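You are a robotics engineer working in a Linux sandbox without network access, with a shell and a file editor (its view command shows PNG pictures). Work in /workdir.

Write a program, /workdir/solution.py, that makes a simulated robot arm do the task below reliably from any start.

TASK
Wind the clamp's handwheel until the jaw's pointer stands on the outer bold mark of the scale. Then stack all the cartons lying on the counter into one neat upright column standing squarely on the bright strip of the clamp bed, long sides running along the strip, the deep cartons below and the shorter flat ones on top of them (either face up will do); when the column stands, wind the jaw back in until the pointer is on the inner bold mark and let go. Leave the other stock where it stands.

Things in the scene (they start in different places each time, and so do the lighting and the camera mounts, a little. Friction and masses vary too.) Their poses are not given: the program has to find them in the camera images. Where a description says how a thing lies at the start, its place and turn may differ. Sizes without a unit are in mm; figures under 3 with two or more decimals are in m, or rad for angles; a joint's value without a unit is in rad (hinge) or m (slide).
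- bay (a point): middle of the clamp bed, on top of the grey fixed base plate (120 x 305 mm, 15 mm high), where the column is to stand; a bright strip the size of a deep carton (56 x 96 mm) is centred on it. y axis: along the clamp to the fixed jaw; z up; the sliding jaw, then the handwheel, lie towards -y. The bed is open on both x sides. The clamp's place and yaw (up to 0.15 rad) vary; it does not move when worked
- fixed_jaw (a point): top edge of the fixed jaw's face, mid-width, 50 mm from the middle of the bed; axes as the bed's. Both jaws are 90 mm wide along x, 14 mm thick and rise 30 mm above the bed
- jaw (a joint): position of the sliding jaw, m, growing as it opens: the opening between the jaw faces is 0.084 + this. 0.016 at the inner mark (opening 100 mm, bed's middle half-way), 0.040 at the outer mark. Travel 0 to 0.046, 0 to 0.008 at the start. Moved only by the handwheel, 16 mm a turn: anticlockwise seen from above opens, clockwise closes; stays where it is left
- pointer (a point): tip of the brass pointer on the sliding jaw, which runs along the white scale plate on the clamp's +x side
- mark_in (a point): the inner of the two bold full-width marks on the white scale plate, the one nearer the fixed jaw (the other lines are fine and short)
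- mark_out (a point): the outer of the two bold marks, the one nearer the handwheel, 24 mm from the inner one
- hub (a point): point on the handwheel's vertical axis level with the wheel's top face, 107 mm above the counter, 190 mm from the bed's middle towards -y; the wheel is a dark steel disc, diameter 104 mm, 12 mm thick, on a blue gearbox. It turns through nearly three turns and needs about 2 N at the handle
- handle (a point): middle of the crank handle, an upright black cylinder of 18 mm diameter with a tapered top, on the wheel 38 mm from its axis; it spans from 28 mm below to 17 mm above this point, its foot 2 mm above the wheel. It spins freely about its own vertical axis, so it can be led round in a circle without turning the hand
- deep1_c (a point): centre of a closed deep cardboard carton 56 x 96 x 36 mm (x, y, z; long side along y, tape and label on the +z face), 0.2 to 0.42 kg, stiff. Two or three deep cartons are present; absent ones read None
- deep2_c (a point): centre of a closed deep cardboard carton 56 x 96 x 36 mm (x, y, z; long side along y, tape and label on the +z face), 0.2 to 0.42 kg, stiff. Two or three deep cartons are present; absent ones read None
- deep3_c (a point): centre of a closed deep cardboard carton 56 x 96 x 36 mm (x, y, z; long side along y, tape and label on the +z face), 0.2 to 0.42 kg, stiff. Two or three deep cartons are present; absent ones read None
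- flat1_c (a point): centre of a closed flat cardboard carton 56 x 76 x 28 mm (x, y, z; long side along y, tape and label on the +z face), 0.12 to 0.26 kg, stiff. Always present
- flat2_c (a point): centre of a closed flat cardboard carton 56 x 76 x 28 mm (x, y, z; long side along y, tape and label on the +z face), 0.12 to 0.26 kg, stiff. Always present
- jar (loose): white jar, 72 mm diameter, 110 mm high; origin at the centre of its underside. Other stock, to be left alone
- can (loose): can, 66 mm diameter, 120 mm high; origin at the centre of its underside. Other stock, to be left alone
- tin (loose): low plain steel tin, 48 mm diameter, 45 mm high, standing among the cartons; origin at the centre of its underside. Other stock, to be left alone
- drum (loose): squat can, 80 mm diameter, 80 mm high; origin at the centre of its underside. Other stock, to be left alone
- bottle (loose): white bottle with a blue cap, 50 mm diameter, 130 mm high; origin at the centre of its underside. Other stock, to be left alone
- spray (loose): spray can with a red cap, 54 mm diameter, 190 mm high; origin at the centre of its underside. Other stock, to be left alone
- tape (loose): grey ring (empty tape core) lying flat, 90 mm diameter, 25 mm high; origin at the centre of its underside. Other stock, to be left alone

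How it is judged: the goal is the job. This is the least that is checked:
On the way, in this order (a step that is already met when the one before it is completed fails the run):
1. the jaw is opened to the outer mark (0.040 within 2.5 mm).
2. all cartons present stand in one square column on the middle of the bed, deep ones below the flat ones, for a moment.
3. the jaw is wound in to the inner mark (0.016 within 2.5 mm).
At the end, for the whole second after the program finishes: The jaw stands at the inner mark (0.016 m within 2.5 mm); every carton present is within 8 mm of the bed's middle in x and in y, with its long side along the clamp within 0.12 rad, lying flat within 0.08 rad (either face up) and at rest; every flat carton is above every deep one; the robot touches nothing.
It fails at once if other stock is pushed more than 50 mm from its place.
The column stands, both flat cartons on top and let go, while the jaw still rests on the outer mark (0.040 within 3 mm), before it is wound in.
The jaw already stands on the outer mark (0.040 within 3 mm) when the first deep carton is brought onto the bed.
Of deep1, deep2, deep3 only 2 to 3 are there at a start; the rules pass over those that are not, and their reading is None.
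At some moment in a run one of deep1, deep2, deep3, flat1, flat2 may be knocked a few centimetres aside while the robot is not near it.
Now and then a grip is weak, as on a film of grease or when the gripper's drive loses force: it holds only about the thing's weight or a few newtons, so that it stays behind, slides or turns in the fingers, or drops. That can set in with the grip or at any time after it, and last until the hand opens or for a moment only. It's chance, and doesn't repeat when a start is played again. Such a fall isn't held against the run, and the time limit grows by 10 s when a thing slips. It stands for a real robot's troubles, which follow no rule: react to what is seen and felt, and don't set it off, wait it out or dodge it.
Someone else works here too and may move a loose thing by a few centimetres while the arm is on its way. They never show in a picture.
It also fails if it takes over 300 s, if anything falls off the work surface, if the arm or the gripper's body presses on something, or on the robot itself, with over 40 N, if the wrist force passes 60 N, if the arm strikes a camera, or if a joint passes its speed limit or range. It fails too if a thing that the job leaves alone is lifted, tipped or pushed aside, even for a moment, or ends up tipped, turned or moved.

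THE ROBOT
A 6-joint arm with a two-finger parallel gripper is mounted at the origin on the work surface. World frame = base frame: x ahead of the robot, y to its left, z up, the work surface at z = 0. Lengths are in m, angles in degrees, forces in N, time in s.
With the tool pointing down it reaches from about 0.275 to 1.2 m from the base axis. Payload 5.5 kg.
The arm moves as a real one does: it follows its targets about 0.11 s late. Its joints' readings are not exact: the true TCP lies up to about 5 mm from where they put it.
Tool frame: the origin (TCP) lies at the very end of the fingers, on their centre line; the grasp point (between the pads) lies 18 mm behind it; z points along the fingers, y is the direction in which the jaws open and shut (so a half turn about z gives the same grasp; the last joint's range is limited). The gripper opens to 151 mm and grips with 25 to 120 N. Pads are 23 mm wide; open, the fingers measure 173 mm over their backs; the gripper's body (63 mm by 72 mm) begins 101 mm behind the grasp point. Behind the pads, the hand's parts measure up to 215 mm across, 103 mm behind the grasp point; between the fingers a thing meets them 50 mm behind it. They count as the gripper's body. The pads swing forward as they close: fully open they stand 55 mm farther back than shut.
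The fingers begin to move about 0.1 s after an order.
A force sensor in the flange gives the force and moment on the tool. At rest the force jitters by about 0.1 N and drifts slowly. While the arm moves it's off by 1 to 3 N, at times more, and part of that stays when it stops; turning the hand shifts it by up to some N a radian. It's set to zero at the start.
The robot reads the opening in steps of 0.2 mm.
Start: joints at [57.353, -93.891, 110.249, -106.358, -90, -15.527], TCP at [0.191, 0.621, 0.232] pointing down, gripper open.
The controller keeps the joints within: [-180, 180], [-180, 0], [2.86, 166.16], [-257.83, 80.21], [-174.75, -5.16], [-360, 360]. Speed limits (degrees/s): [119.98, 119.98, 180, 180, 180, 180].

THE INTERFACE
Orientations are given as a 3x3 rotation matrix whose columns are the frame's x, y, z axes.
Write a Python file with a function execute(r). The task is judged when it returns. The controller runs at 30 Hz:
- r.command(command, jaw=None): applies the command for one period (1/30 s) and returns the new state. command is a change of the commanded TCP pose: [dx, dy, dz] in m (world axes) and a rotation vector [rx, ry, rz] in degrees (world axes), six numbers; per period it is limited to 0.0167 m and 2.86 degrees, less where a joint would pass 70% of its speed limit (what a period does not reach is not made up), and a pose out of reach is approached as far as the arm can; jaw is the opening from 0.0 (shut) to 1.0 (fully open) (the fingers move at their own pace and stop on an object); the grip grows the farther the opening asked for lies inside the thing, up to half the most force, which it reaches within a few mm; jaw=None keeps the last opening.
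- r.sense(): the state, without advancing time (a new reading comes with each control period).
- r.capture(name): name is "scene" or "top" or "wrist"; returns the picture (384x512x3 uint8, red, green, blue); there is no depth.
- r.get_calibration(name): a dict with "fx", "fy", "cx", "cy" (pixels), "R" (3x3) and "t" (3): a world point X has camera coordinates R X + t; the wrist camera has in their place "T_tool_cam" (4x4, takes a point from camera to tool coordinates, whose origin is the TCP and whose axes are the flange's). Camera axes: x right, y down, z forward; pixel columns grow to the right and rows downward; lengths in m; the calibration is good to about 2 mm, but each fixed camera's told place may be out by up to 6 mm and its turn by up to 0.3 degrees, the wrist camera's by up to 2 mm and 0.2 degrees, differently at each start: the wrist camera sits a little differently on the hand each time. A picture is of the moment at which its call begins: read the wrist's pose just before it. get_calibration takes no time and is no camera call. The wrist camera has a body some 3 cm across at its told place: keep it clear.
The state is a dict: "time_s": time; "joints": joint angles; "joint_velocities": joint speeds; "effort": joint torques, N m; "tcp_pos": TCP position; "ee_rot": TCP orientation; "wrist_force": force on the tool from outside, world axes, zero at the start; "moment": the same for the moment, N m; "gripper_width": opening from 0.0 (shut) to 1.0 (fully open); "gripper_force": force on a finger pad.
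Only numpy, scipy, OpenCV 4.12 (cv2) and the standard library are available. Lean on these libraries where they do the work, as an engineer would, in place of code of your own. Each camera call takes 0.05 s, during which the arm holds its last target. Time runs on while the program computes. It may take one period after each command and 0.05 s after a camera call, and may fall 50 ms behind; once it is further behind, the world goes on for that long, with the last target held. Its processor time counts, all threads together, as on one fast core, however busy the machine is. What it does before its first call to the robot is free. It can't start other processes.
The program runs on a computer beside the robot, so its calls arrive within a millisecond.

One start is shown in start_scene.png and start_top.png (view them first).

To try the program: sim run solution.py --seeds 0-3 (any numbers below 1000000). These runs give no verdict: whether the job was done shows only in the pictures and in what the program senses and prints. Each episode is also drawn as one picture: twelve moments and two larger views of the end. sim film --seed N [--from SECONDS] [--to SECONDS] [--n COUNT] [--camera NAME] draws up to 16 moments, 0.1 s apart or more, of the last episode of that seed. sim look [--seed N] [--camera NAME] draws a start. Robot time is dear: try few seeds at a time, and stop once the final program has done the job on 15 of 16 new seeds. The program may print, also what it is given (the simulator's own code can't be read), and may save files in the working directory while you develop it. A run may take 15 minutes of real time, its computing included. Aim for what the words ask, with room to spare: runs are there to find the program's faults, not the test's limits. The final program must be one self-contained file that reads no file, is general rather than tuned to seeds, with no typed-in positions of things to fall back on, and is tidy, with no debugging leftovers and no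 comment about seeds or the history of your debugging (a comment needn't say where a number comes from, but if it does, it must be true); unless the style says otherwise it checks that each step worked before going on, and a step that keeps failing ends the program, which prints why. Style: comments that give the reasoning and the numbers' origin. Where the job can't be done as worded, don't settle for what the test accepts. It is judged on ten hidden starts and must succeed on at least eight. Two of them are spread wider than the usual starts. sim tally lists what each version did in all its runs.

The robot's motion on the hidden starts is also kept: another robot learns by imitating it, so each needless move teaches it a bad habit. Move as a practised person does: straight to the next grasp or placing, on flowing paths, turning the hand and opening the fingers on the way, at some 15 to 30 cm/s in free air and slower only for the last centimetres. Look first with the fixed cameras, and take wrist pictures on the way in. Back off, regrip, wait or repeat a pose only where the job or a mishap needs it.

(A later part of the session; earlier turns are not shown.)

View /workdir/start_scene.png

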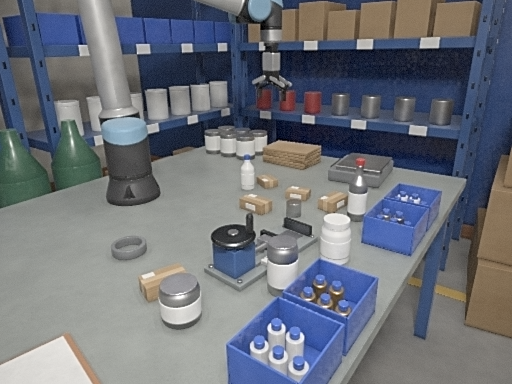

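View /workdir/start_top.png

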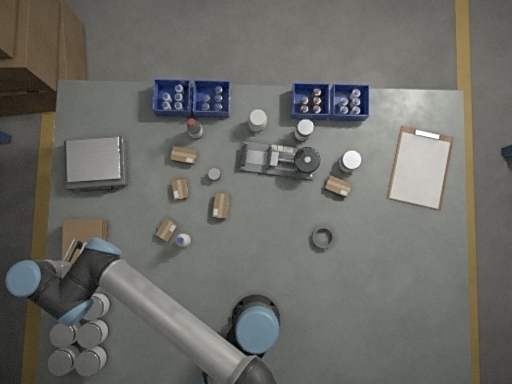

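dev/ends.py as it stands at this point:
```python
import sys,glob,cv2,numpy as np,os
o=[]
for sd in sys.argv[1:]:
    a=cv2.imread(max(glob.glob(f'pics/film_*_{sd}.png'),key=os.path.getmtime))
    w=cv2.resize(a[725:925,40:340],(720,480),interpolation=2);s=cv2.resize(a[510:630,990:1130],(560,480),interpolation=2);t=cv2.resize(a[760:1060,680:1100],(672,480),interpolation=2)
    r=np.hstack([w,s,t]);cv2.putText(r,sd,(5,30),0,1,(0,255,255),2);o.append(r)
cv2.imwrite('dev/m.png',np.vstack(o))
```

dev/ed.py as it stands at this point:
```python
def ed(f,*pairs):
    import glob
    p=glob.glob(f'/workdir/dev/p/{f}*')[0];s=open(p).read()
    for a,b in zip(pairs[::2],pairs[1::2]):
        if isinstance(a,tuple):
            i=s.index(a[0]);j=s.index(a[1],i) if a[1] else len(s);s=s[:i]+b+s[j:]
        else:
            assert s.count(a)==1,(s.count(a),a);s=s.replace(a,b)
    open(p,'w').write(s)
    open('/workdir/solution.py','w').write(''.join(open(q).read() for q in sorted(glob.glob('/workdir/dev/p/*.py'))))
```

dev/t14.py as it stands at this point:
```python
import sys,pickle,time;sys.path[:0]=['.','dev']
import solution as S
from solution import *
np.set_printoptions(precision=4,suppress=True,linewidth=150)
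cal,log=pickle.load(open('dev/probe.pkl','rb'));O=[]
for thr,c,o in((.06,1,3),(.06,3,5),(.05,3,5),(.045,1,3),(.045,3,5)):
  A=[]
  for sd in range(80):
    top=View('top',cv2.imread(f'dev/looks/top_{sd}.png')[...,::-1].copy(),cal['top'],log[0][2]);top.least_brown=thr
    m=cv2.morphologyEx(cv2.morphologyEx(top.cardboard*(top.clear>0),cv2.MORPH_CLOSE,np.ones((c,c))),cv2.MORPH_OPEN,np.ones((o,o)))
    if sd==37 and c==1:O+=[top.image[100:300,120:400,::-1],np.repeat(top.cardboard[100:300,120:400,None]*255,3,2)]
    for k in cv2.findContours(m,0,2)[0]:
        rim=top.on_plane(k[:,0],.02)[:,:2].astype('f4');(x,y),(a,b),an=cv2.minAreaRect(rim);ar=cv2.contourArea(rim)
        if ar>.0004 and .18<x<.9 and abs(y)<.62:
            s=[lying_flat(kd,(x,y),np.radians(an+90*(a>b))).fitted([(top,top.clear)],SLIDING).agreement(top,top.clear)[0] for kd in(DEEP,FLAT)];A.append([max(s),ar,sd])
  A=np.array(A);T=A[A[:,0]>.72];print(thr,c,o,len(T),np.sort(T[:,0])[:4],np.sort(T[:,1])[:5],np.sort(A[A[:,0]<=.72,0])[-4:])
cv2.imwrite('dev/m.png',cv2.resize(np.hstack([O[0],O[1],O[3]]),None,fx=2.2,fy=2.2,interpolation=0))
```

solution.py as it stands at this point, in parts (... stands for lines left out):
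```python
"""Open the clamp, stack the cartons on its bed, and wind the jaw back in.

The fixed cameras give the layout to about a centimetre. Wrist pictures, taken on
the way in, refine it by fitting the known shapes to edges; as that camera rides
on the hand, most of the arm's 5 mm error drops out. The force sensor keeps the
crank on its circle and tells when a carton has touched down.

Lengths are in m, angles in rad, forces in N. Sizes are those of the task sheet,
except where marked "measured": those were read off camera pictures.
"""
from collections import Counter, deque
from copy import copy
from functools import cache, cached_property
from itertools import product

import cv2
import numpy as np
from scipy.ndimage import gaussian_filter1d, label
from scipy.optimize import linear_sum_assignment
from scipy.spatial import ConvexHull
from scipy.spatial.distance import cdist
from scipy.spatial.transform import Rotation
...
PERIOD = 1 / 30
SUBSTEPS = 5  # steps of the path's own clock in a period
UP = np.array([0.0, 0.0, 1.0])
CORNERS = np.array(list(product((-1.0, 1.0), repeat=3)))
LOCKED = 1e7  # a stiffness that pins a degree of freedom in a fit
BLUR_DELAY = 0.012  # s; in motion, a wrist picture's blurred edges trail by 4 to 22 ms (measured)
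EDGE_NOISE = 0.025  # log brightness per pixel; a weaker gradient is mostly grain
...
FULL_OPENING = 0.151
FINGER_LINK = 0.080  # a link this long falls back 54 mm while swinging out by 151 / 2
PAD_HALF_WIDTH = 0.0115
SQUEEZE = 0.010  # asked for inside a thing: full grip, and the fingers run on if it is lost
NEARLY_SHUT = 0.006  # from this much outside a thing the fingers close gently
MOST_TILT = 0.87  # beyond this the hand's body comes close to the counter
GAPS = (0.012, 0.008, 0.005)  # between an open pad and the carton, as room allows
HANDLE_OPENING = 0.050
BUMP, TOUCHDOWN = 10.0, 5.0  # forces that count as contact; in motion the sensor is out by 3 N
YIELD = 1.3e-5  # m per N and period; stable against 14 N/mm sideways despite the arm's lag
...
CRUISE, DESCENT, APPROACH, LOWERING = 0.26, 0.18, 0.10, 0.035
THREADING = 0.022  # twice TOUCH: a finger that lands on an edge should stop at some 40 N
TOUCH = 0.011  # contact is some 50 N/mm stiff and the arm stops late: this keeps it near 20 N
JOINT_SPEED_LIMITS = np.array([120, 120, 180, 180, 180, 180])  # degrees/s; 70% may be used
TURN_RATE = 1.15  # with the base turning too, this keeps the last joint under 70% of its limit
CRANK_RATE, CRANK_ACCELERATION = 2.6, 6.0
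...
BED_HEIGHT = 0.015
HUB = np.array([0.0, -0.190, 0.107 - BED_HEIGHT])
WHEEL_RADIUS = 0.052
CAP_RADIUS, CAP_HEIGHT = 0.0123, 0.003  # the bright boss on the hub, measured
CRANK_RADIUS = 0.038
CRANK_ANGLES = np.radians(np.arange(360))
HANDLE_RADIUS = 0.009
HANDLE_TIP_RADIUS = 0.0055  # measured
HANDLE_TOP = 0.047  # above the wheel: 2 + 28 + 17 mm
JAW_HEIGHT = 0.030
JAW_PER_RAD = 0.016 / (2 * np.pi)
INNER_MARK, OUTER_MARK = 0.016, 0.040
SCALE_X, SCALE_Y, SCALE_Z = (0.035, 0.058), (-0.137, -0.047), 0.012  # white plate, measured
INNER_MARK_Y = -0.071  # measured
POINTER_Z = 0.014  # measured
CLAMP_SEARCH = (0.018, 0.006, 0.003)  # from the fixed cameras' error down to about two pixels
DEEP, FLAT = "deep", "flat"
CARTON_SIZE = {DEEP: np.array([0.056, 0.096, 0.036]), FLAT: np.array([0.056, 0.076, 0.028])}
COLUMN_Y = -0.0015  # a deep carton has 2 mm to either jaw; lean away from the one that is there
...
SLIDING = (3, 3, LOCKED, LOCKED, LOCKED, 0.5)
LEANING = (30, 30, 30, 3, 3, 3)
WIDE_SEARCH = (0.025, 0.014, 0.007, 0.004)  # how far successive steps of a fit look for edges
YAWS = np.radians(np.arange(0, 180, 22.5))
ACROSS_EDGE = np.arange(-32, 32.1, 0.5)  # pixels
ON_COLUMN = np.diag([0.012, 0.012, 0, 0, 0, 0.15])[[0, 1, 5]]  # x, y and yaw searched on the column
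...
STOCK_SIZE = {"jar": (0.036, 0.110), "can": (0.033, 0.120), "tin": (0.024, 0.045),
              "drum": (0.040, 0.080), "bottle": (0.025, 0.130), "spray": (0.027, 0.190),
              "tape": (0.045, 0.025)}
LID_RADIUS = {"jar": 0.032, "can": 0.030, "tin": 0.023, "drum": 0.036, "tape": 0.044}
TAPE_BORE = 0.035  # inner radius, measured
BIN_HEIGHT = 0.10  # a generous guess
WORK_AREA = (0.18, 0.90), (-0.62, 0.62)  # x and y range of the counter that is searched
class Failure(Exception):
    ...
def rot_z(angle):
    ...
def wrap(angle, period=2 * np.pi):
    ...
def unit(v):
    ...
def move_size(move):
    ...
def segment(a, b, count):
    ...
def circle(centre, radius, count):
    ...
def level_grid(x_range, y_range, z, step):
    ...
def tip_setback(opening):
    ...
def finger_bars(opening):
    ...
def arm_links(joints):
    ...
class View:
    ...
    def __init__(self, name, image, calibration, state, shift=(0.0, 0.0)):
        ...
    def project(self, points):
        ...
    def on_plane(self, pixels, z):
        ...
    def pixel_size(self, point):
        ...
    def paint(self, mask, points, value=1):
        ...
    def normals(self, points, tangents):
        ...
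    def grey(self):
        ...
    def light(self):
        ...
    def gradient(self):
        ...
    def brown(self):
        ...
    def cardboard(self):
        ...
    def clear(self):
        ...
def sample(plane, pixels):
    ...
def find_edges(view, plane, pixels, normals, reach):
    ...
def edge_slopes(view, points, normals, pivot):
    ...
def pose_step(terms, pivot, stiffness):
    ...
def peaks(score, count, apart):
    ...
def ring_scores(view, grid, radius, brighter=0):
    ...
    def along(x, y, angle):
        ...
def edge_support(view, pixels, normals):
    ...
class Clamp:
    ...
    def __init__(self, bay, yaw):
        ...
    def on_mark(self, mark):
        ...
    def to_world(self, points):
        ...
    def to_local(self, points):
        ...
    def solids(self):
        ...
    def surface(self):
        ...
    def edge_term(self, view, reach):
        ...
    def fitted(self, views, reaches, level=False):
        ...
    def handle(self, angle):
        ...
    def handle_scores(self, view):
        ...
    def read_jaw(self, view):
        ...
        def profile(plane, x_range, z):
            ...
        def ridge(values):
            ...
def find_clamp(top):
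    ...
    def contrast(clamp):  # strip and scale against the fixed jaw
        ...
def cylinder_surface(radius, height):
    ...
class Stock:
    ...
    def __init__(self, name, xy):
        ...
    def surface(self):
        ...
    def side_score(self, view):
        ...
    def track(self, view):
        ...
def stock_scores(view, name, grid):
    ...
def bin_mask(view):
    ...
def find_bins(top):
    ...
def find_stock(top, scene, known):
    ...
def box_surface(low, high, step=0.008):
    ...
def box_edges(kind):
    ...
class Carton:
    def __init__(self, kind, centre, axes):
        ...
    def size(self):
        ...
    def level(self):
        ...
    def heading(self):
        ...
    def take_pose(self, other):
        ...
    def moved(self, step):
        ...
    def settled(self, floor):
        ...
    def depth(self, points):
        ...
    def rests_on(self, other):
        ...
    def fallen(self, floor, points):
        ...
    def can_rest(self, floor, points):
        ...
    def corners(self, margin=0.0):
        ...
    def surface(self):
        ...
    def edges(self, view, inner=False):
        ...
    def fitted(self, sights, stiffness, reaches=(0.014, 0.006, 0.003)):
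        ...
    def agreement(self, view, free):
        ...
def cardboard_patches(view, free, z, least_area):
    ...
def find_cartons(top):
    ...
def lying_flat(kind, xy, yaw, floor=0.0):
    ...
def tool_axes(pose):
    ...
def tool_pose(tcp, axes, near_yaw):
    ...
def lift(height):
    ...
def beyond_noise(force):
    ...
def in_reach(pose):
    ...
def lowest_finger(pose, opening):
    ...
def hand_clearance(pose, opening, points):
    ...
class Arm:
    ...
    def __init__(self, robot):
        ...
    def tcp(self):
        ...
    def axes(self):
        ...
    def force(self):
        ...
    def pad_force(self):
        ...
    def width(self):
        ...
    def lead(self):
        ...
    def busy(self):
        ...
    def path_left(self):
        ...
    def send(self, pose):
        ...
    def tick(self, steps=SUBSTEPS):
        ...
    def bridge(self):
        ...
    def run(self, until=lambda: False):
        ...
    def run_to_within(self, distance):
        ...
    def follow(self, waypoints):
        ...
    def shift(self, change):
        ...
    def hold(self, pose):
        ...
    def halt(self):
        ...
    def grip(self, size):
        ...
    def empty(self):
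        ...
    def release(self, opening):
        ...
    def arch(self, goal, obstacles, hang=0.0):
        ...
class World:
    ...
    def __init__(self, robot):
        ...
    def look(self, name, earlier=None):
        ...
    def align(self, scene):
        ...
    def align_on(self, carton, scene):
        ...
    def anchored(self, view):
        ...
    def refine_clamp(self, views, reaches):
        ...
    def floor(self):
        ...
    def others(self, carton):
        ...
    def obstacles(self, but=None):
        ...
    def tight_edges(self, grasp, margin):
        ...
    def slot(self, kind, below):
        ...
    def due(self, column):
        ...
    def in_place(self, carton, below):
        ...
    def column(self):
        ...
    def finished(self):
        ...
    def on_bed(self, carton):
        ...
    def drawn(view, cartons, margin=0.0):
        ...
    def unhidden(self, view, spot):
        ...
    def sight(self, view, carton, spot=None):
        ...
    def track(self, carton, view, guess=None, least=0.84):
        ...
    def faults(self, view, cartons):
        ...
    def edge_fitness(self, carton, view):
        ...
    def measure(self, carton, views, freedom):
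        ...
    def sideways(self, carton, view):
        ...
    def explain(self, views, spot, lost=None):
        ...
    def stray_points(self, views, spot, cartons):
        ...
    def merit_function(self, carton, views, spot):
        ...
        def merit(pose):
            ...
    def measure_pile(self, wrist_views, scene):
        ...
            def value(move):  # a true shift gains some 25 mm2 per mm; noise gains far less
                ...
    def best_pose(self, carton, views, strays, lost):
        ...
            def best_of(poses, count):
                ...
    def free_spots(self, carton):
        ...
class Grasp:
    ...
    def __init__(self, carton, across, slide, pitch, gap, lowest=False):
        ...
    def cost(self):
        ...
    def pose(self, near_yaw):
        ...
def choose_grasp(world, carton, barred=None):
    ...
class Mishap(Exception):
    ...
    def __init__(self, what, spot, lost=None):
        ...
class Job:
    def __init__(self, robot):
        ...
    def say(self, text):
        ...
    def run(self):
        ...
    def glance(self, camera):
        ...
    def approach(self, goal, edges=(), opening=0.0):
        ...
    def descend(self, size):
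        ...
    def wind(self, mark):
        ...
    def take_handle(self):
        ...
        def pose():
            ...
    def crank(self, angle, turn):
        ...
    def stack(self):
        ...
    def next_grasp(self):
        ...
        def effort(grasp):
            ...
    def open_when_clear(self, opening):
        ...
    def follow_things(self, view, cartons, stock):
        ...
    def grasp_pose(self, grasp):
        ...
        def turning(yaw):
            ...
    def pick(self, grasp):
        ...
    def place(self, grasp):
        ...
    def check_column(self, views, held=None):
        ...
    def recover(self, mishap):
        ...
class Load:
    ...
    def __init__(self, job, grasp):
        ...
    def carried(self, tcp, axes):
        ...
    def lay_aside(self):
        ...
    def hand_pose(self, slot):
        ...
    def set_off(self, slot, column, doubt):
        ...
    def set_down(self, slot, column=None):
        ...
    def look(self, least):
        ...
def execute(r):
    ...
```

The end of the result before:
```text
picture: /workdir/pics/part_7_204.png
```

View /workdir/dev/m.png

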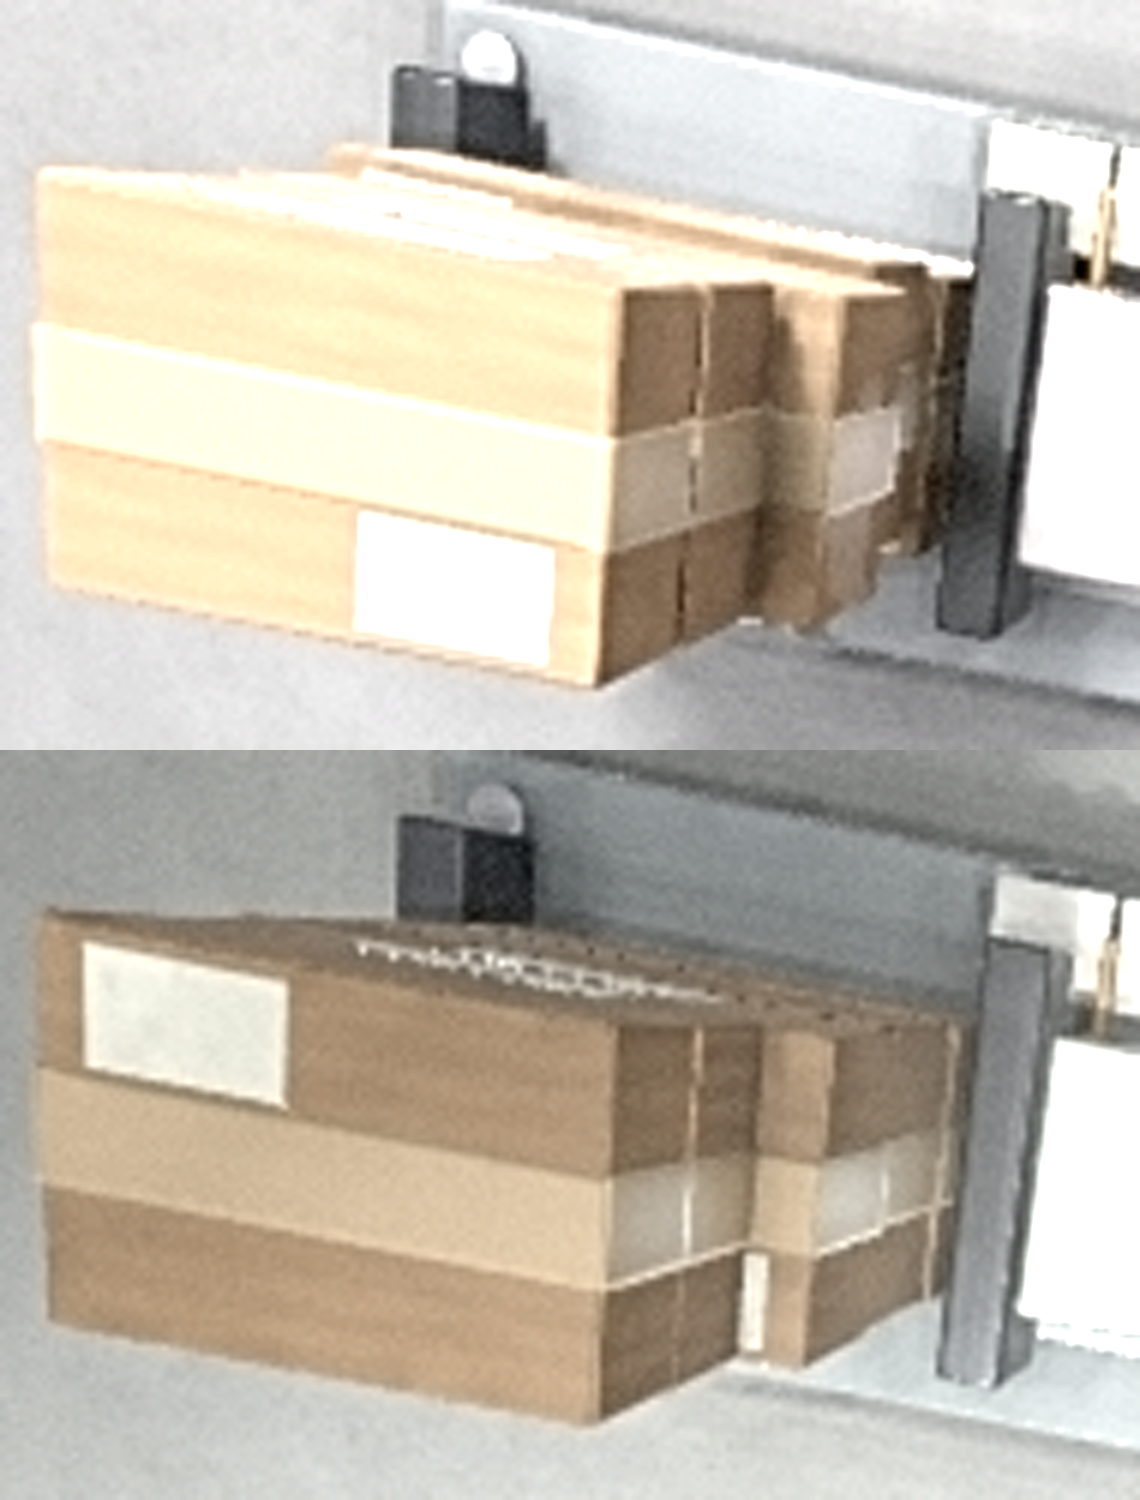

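```bash
cd /workdir; sim run solution.py --seeds 208-211 | tee -a dev/final.txt | grep -v drawn; python3 dev/ends.py 208 209 210 211
```

View /workdir/dev/m.png

```text
seed 208: ran (53.78 s, 0.3 s of it while the program computed)
  peaks (forces smoothed over 0.04 s; joint_speed as a share of its limit): {'wrist_N': 19.14, 'joint_speed': 0.5}; upsets: ['deep1 knocked at 35.1 s']
  printed:
      10.9 s  pointer at 40.0 mm, mark at 40
      17.9 s  deep carton set on the column
      24.1 s  deep carton set on the column
      31.3 s  deep carton set on the column
      37.1 s  flat carton set on the column
      43.9 s  flat carton set on the column
      50.9 s  pointer at 15.8 mm, mark at 16
      52.4 s  the column stands and the jaw is on the inner mark
seed 209: ran (55.91 s, 0.29 s of it while the program computed)
  peaks (forces smoothed over 0.04 s; joint_speed as a share of its limit): {'wrist_N': 30.8, 'joint_speed': 0.47}
  printed:
      11.5 s  pointer at 39.8 mm, mark at 40
      18.1 s  deep carton set on the column
      19.6 s  the carton or its neighbours are not quite where they were; aiming anew
      24.9 s  deep carton set on the column
      31.3 s  deep carton set on the column
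      39.0 s  flat carton set on the column
      46.1 s  flat carton set on the column
      53.1 s  pointer at 16.0 mm, mark at 16
      54.5 s  the column stands and the jaw is on the inner mark
seed 210: ran (54.93 s, 0.28 s of it while the program computed)
  peaks (forces smoothed over 0.04 s; joint_speed as a share of its limit): {'wrist_N': 20.06, 'joint_speed': 0.48}; upsets: ['deep1 was moved 23 mm at 4.1 s', 'deep2 knocked at 46.2 s']
  printed:
      11.2 s  pointer at 40.0 mm, mark at 40
      12.7 s  the carton or its neighbours are not quite where they were; aiming anew
      19.1 s  deep carton set on the column
      25.4 s  deep carton set on the column
      32.4 s  deep carton set on the column
      38.9 s  flat carton set on the column
      45.1 s  flat carton set on the column
      52.1 s  pointer at 16.0 mm, mark at 16
      53.5 s  the column stands and the jaw is on the inner mark
seed 211: ran (60.37 s, 0.28 s of it while the program computed)
  peaks (forces smoothed over 0.04 s; joint_speed as a share of its limit): {'wrist_N': 18.97, 'joint_speed': 0.46}; upsets: ['deep1 was moved 22 mm at 13.2 s', 'flat2 knocked at 30.0 s']
  printed:
      11.2 s  pointer at 40.0 mm, mark at 40
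      13.6 s  the carton or its neighbours are not quite where they were; aiming anew
      18.0 s  deep carton set on the column
      25.8 s  deep carton set on the column
      33.5 s  deep carton set on the column
      40.2 s  flat carton set on the column
      47.4 s  flat carton set on the column
      57.5 s  pointer at 16.2 mm, mark at 16
      59.0 s  the column stands and the jaw is on the inner mark
4 run
```

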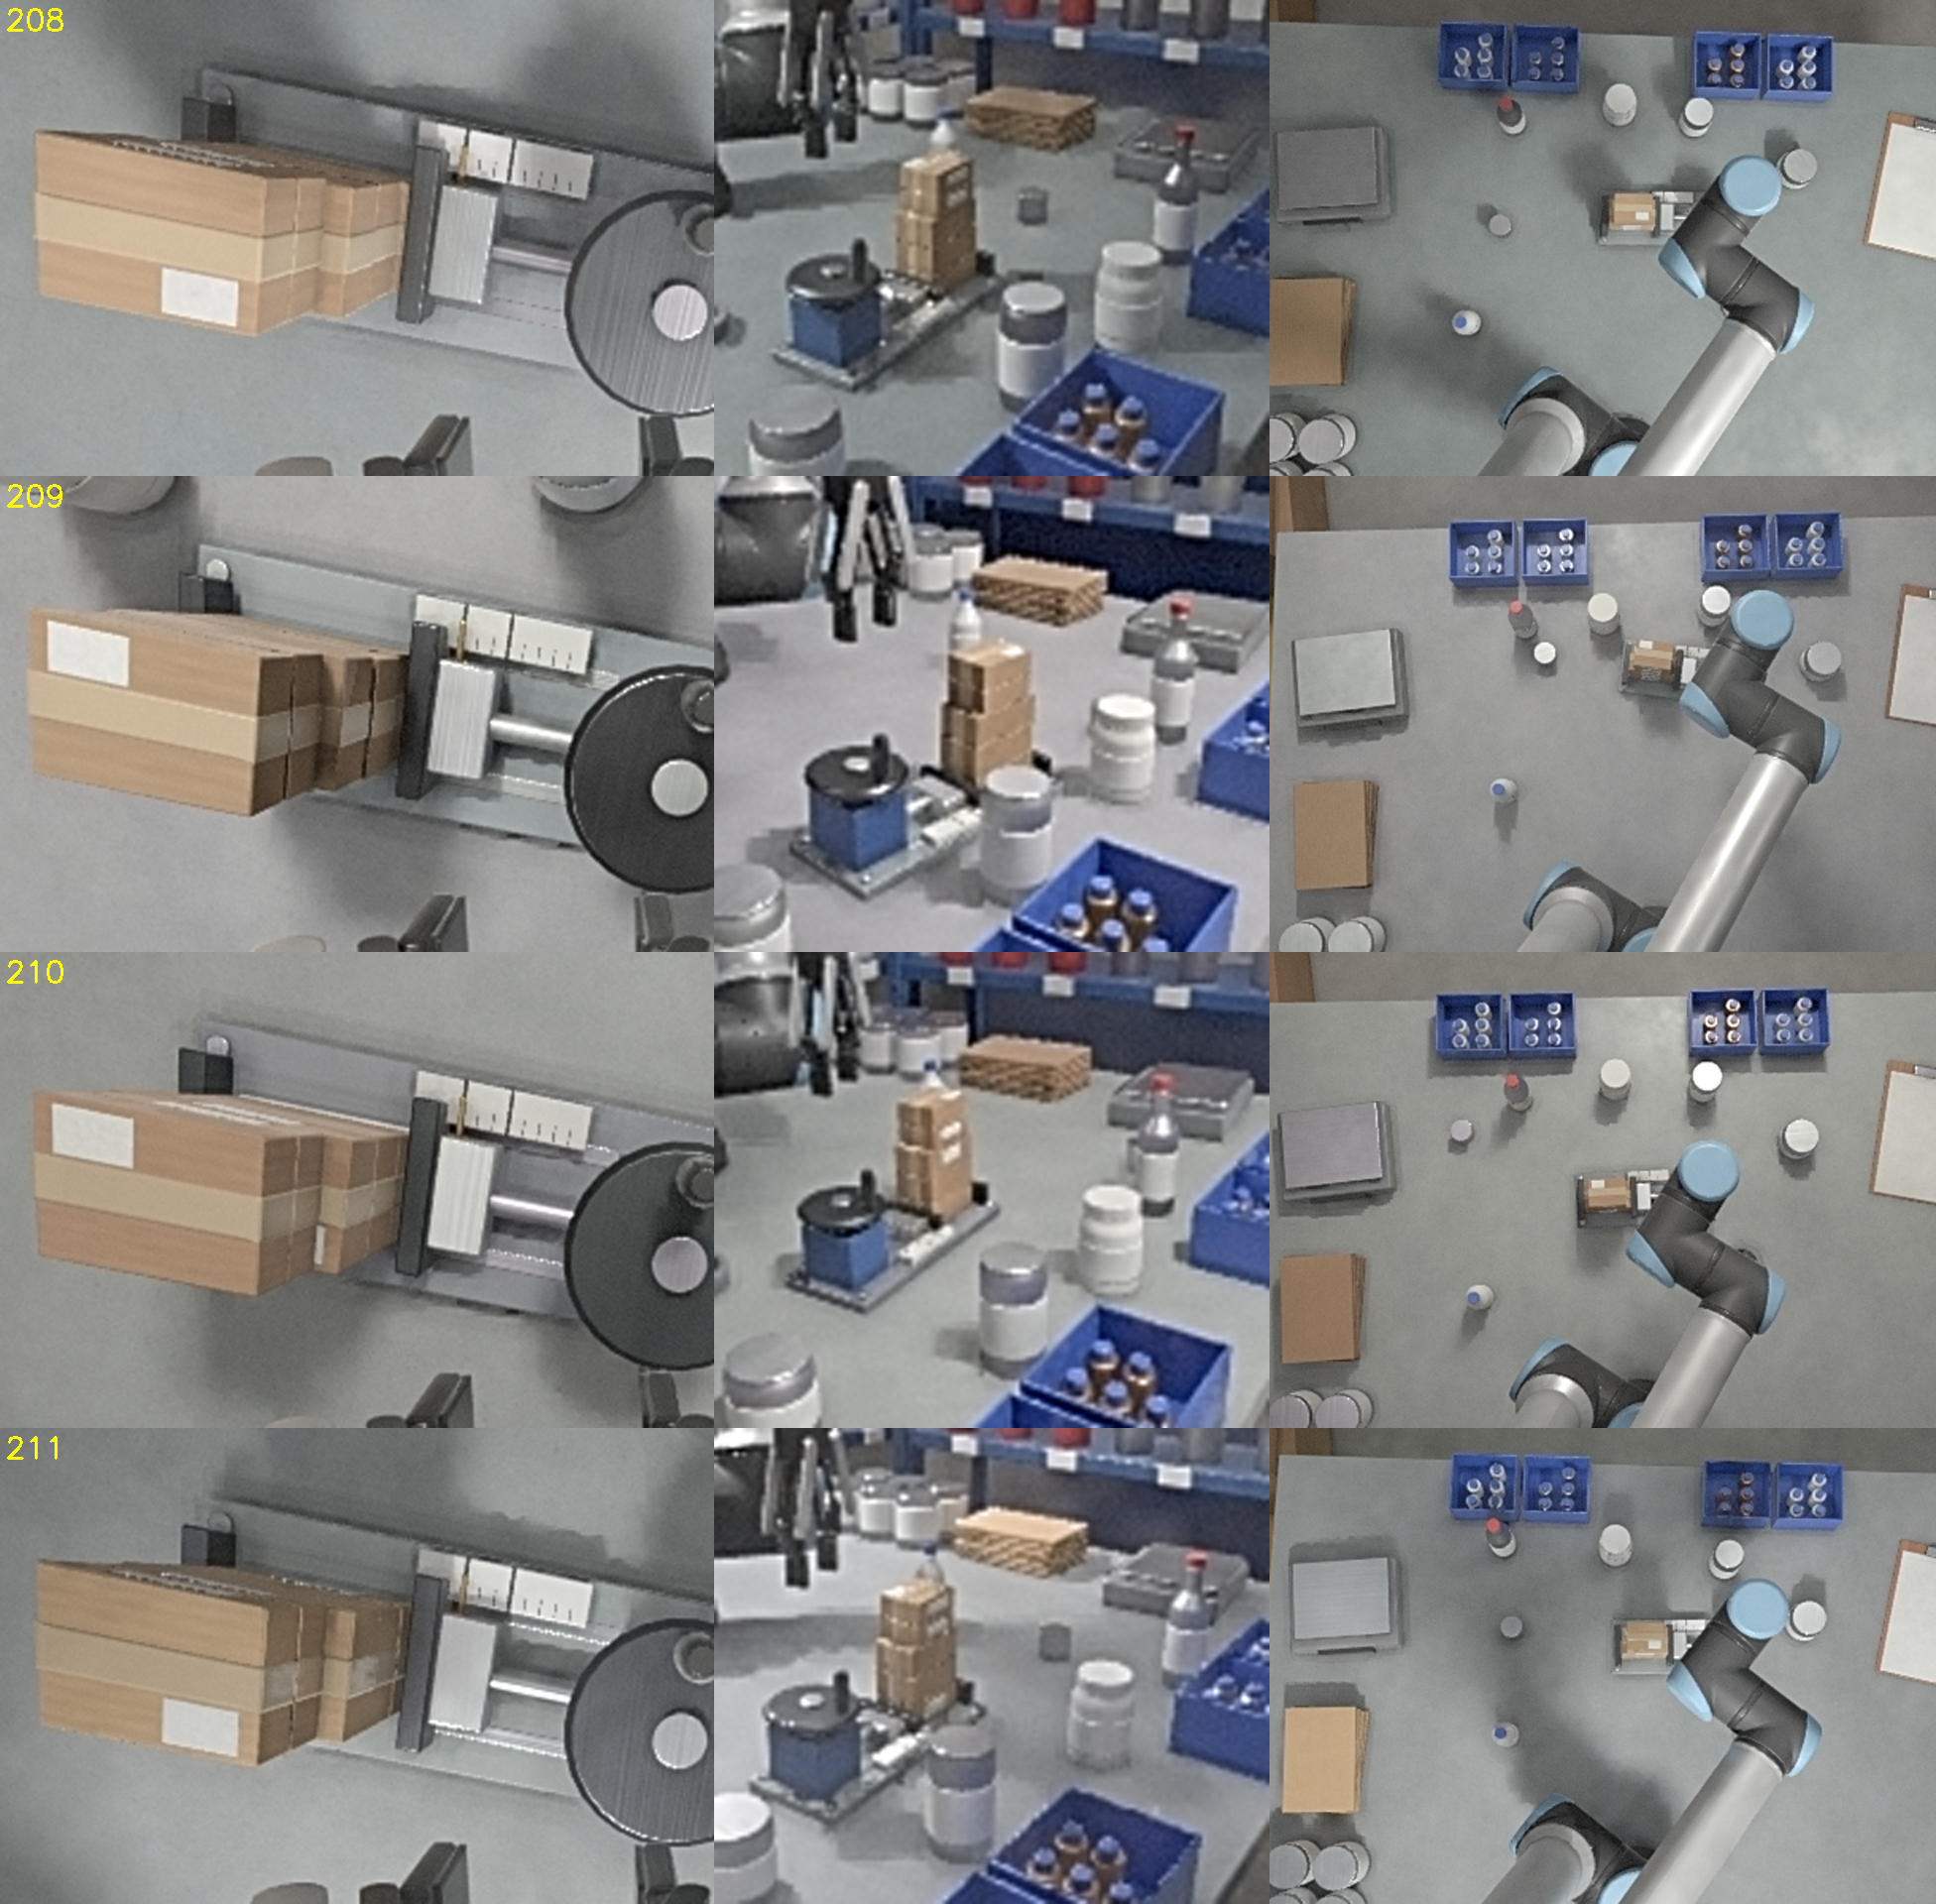

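```bash
cd /workdir; md5sum solution.py; sim run solution.py --seeds 212-215 | tee -a dev/final.txt | grep -v drawn; python3 dev/ends.py 212 213 214 215; cp $(sim film --seed 211 --from 46.5 --to 58 --n 12 | awk '/picture/{print $2}') dev/m2.png
```

View /workdir/dev/m.png

View /workdir/dev/m2.png

```text
f5bd22b7e8a670bb08a7c72ab71748a4  solution.py
seed 212: ran (52.69 s, 0.29 s of it while the program computed)
  peaks (forces smoothed over 0.04 s; joint_speed as a share of its limit): {'wrist_N': 24.8, 'joint_speed': 0.45}
  printed:
      10.9 s  pointer at 40.0 mm, mark at 40
      17.6 s  deep carton set on the column
      28.3 s  deep carton set on the column
      33.5 s  flat carton set on the column
      39.7 s  flat carton set on the column
      47.1 s  pointer at 15.8 mm, mark at 16
      48.5 s  the column is not as it should be; looking again
      51.2 s  the column stands and the jaw is on the inner mark
seed 213: ran (59.53 s, 0.19 s of it while the program computed)
  peaks (forces smoothed over 0.04 s; joint_speed as a share of its limit): {'wrist_N': 31.19, 'joint_speed': 0.44}
  printed:
      10.8 s  pointer at 40.0 mm, mark at 40
      17.0 s  deep carton set on the column
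      19.4 s  the carton or its neighbours are not quite where they were; aiming anew
      24.3 s  deep carton set on the column
      28.8 s  the held carton slid 5 mm and turned 0.04 rad
      31.9 s  deep carton set on the column
      39.5 s  flat carton set on the column
      43.7 s  the carton slipped out of the fingers; looking again
      49.6 s  flat carton set on the column
      56.7 s  pointer at 15.8 mm, mark at 16
      58.1 s  the column stands and the jaw is on the inner mark
seed 214: ran (54.97 s, 0.17 s of it while the program computed)
  peaks (forces smoothed over 0.04 s; joint_speed as a share of its limit): {'wrist_N': 22.73, 'joint_speed': 0.44}; upsets: ['deep1 was moved 24 mm at 13.8 s', 'flat2 knocked at 23.3 s']
  printed:
      11.4 s  pointer at 40.2 mm, mark at 40
      14.4 s  the carton or its neighbours are not quite where they were; aiming anew
      21.0 s  deep carton set on the column
      29.1 s  deep carton set on the column
      36.6 s  flat carton set on the column
      44.7 s  flat carton set on the column
      52.1 s  pointer at 15.8 mm, mark at 16
      53.6 s  the column stands and the jaw is on the inner mark
seed 215: ran (48.34 s, 0.26 s of it while the program computed)
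  peaks (forces smoothed over 0.04 s; joint_speed as a share of its limit): {'wrist_N': 33.17, 'joint_speed': 0.54}; upsets: ['deep1 was moved 25 mm at 13.0 s']
  printed:
      11.2 s  pointer at 40.0 mm, mark at 40
      15.2 s  the held carton slid 5 mm and turned 0.00 rad
      17.9 s  deep carton set on the column
      24.2 s  deep carton set on the column
      30.4 s  flat carton set on the column
      38.5 s  flat carton set on the column
      45.5 s  pointer at 16.2 mm, mark at 16
      46.9 s  the column stands and the jaw is on the inner mark
4 run
```

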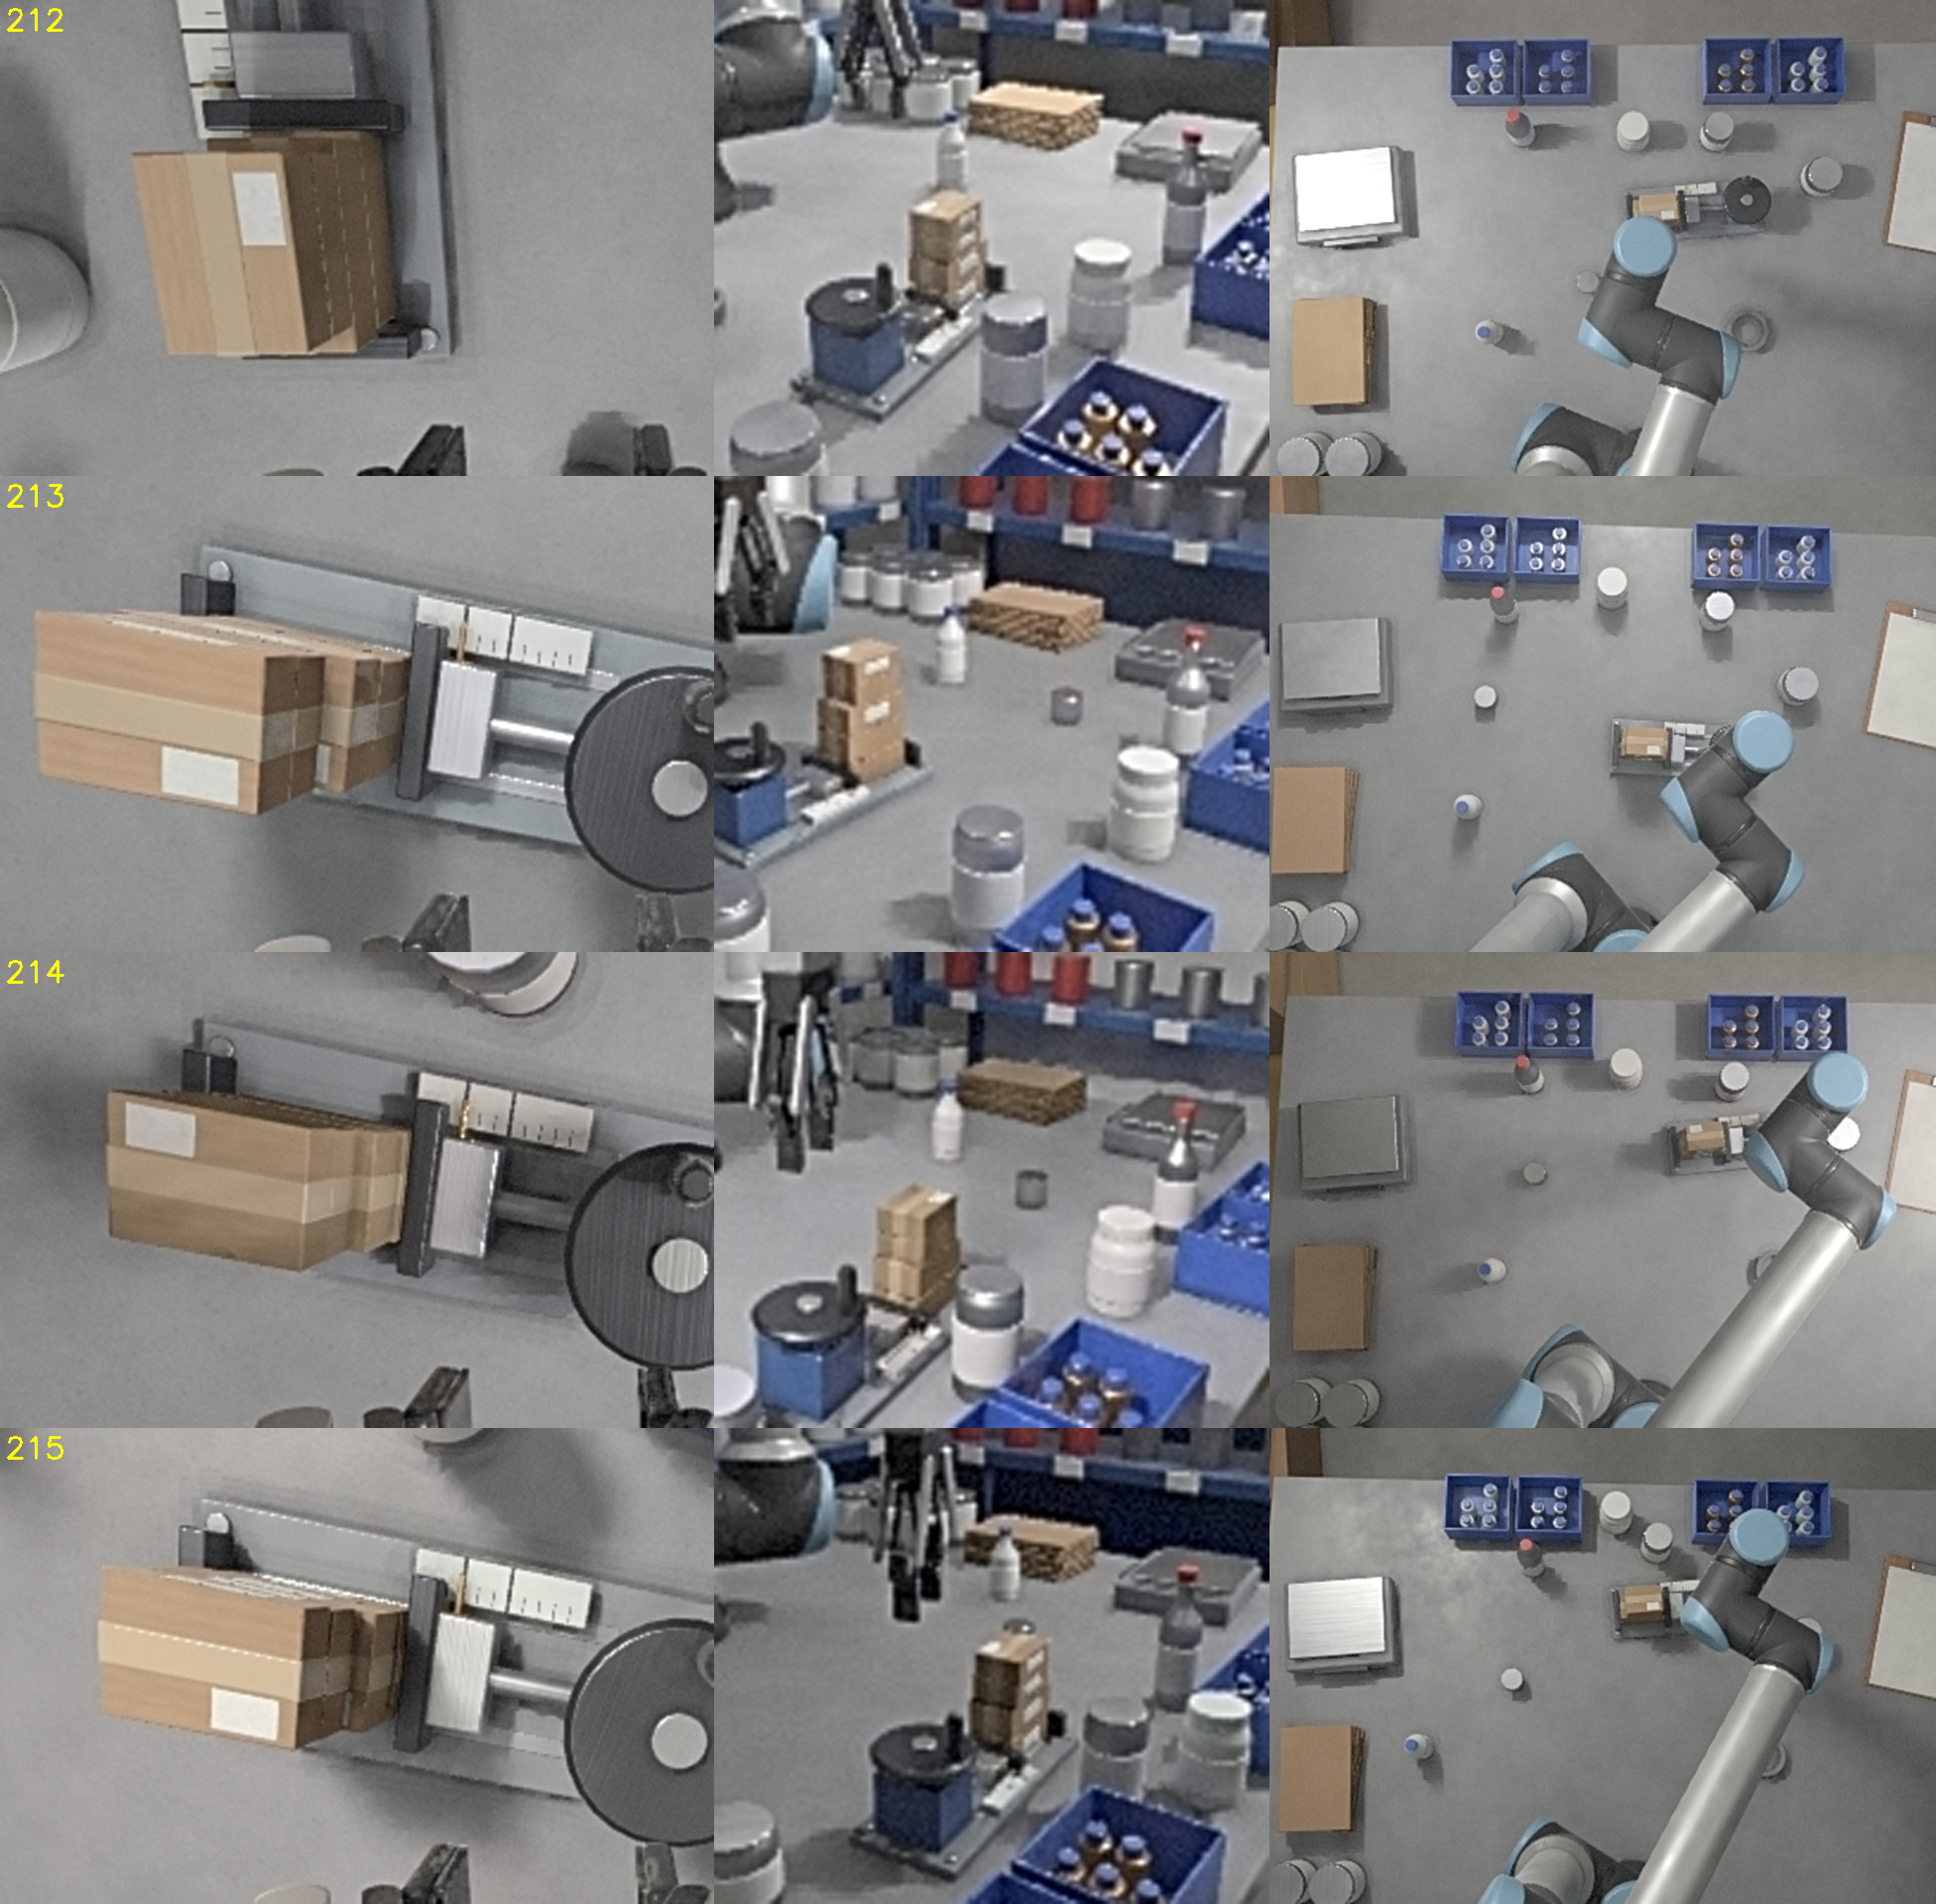

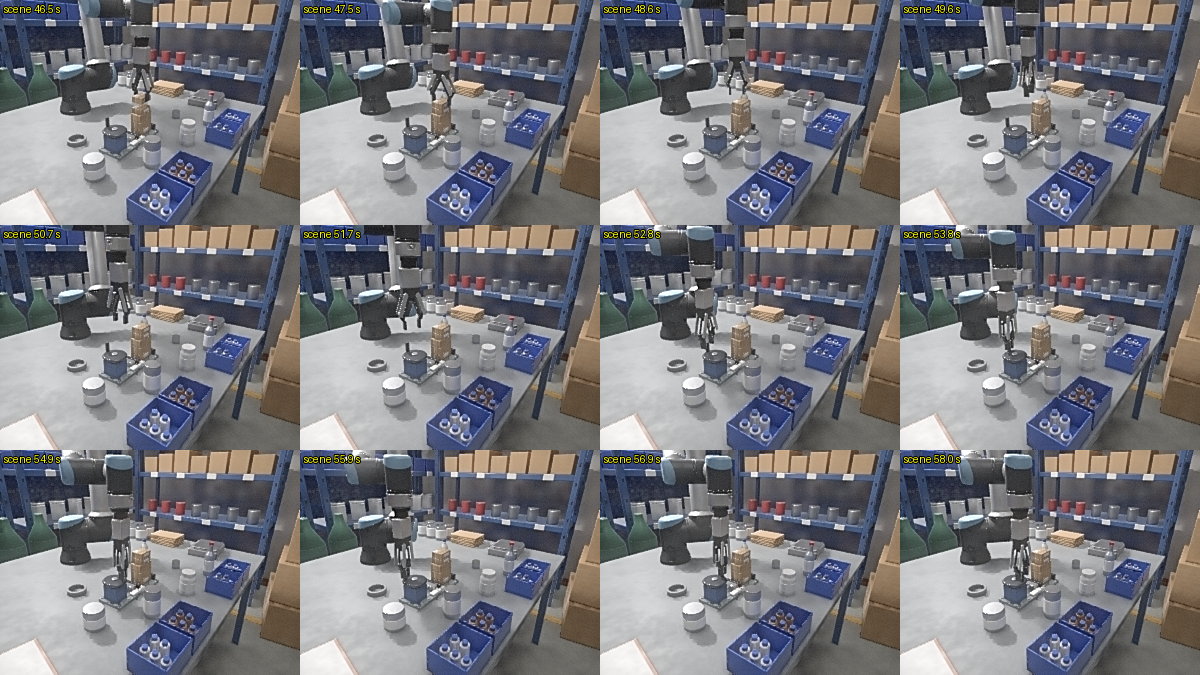

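```bash
cd /workdir; cp solution.py dev/tested.py; cd dev; python3 - <<'E'
from ed import ed
ed('10','''Sizes are those of the task sheet,
except where marked "measured": those were read off camera pictures.''','''Sizes are the task sheet's where it
gives them; figures marked "measured" were read off camera pictures.''')
import ast
def code(p):
    t=ast.parse(open(p).read());t.body=t.body[1:];return ast.dump(t)
print('same code:',code('tested.py')==code('../solution.py'))
E
cd ..; diff dev/tested.py solution.py; python3 -c "import solution"; sim tally | tail -30
```

```text
same code: True
8,9c8,9
< Lengths are in m, angles in rad, forces in N. Sizes are those of the task sheet,
< except where marked "measured": those were read off camera pictures.
---
> Lengths are in m, angles in rad, forces in N. Sizes are the task sheet's where it
> gives them; figures marked "measured" were read off camera pictures.
versions 1-9: 27 runs
version 10, dev/rec.py: 3 runs, on seeds 15-16,18; peak wrist force 19 N, highest fall 2 mm, largest shift of a thing to be left alone 0 mm
version 11, dev/rec.py: 2 runs, on seeds 15,17; peak wrist force 64 N, highest fall 2 mm, largest shift of a thing to be left alone 0 mm
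version 12, dev/rec.py: 2 runs, on seeds 15,17; peak wrist force 36 N, highest fall 97 mm, largest shift of a thing to be left alone 0 mm
version 13, dev/rec.py: 2 runs, on seeds 17,19; peak wrist force 23 N, highest fall 142 mm, largest shift of a thing to be left alone 6 mm
version 14, dev/rec.py: 1 runs, on seeds 14; peak wrist force 28 N, highest fall 0 mm, largest shift of a thing to be left alone 0 mm
version 15, solution.py: 4 runs, on seeds 100-103; peak wrist force 64 N, highest fall 0 mm, largest shift of a thing to be left alone 7 mm
version 16, dev/rec.py: 1 runs, on seeds 102; peak wrist force 64 N, highest fall 0 mm, largest shift of a thing to be left alone 7 mm
version 17, dev/rec.py: 2 runs, on seeds 15,102; peak wrist force 22 N, highest fall 59 mm, largest shift of a thing to be left alone 1 mm
version 18, dev/rec.py: 1 runs, on seeds 15; peak wrist force 17 N, highest fall 59 mm, largest shift of a thing to be left alone 0 mm
version 19, solution.py: 4 runs, on seeds 104-107; peak wrist force 25 N, highest fall 2 mm, largest shift of a thing to be left alone 0 mm
version 20, dev/rec.py: 1 runs, on seeds 15; peak wrist force 21 N, highest fall 59 mm, largest shift of a thing to be left alone 0 mm
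version 21, solution.py: 16 runs, on seeds 200-215; peak wrist force 33 N, highest fall 9 mm, largest shift of a thing to be left alone 0 mm
The program as it stands hasn't run.
```

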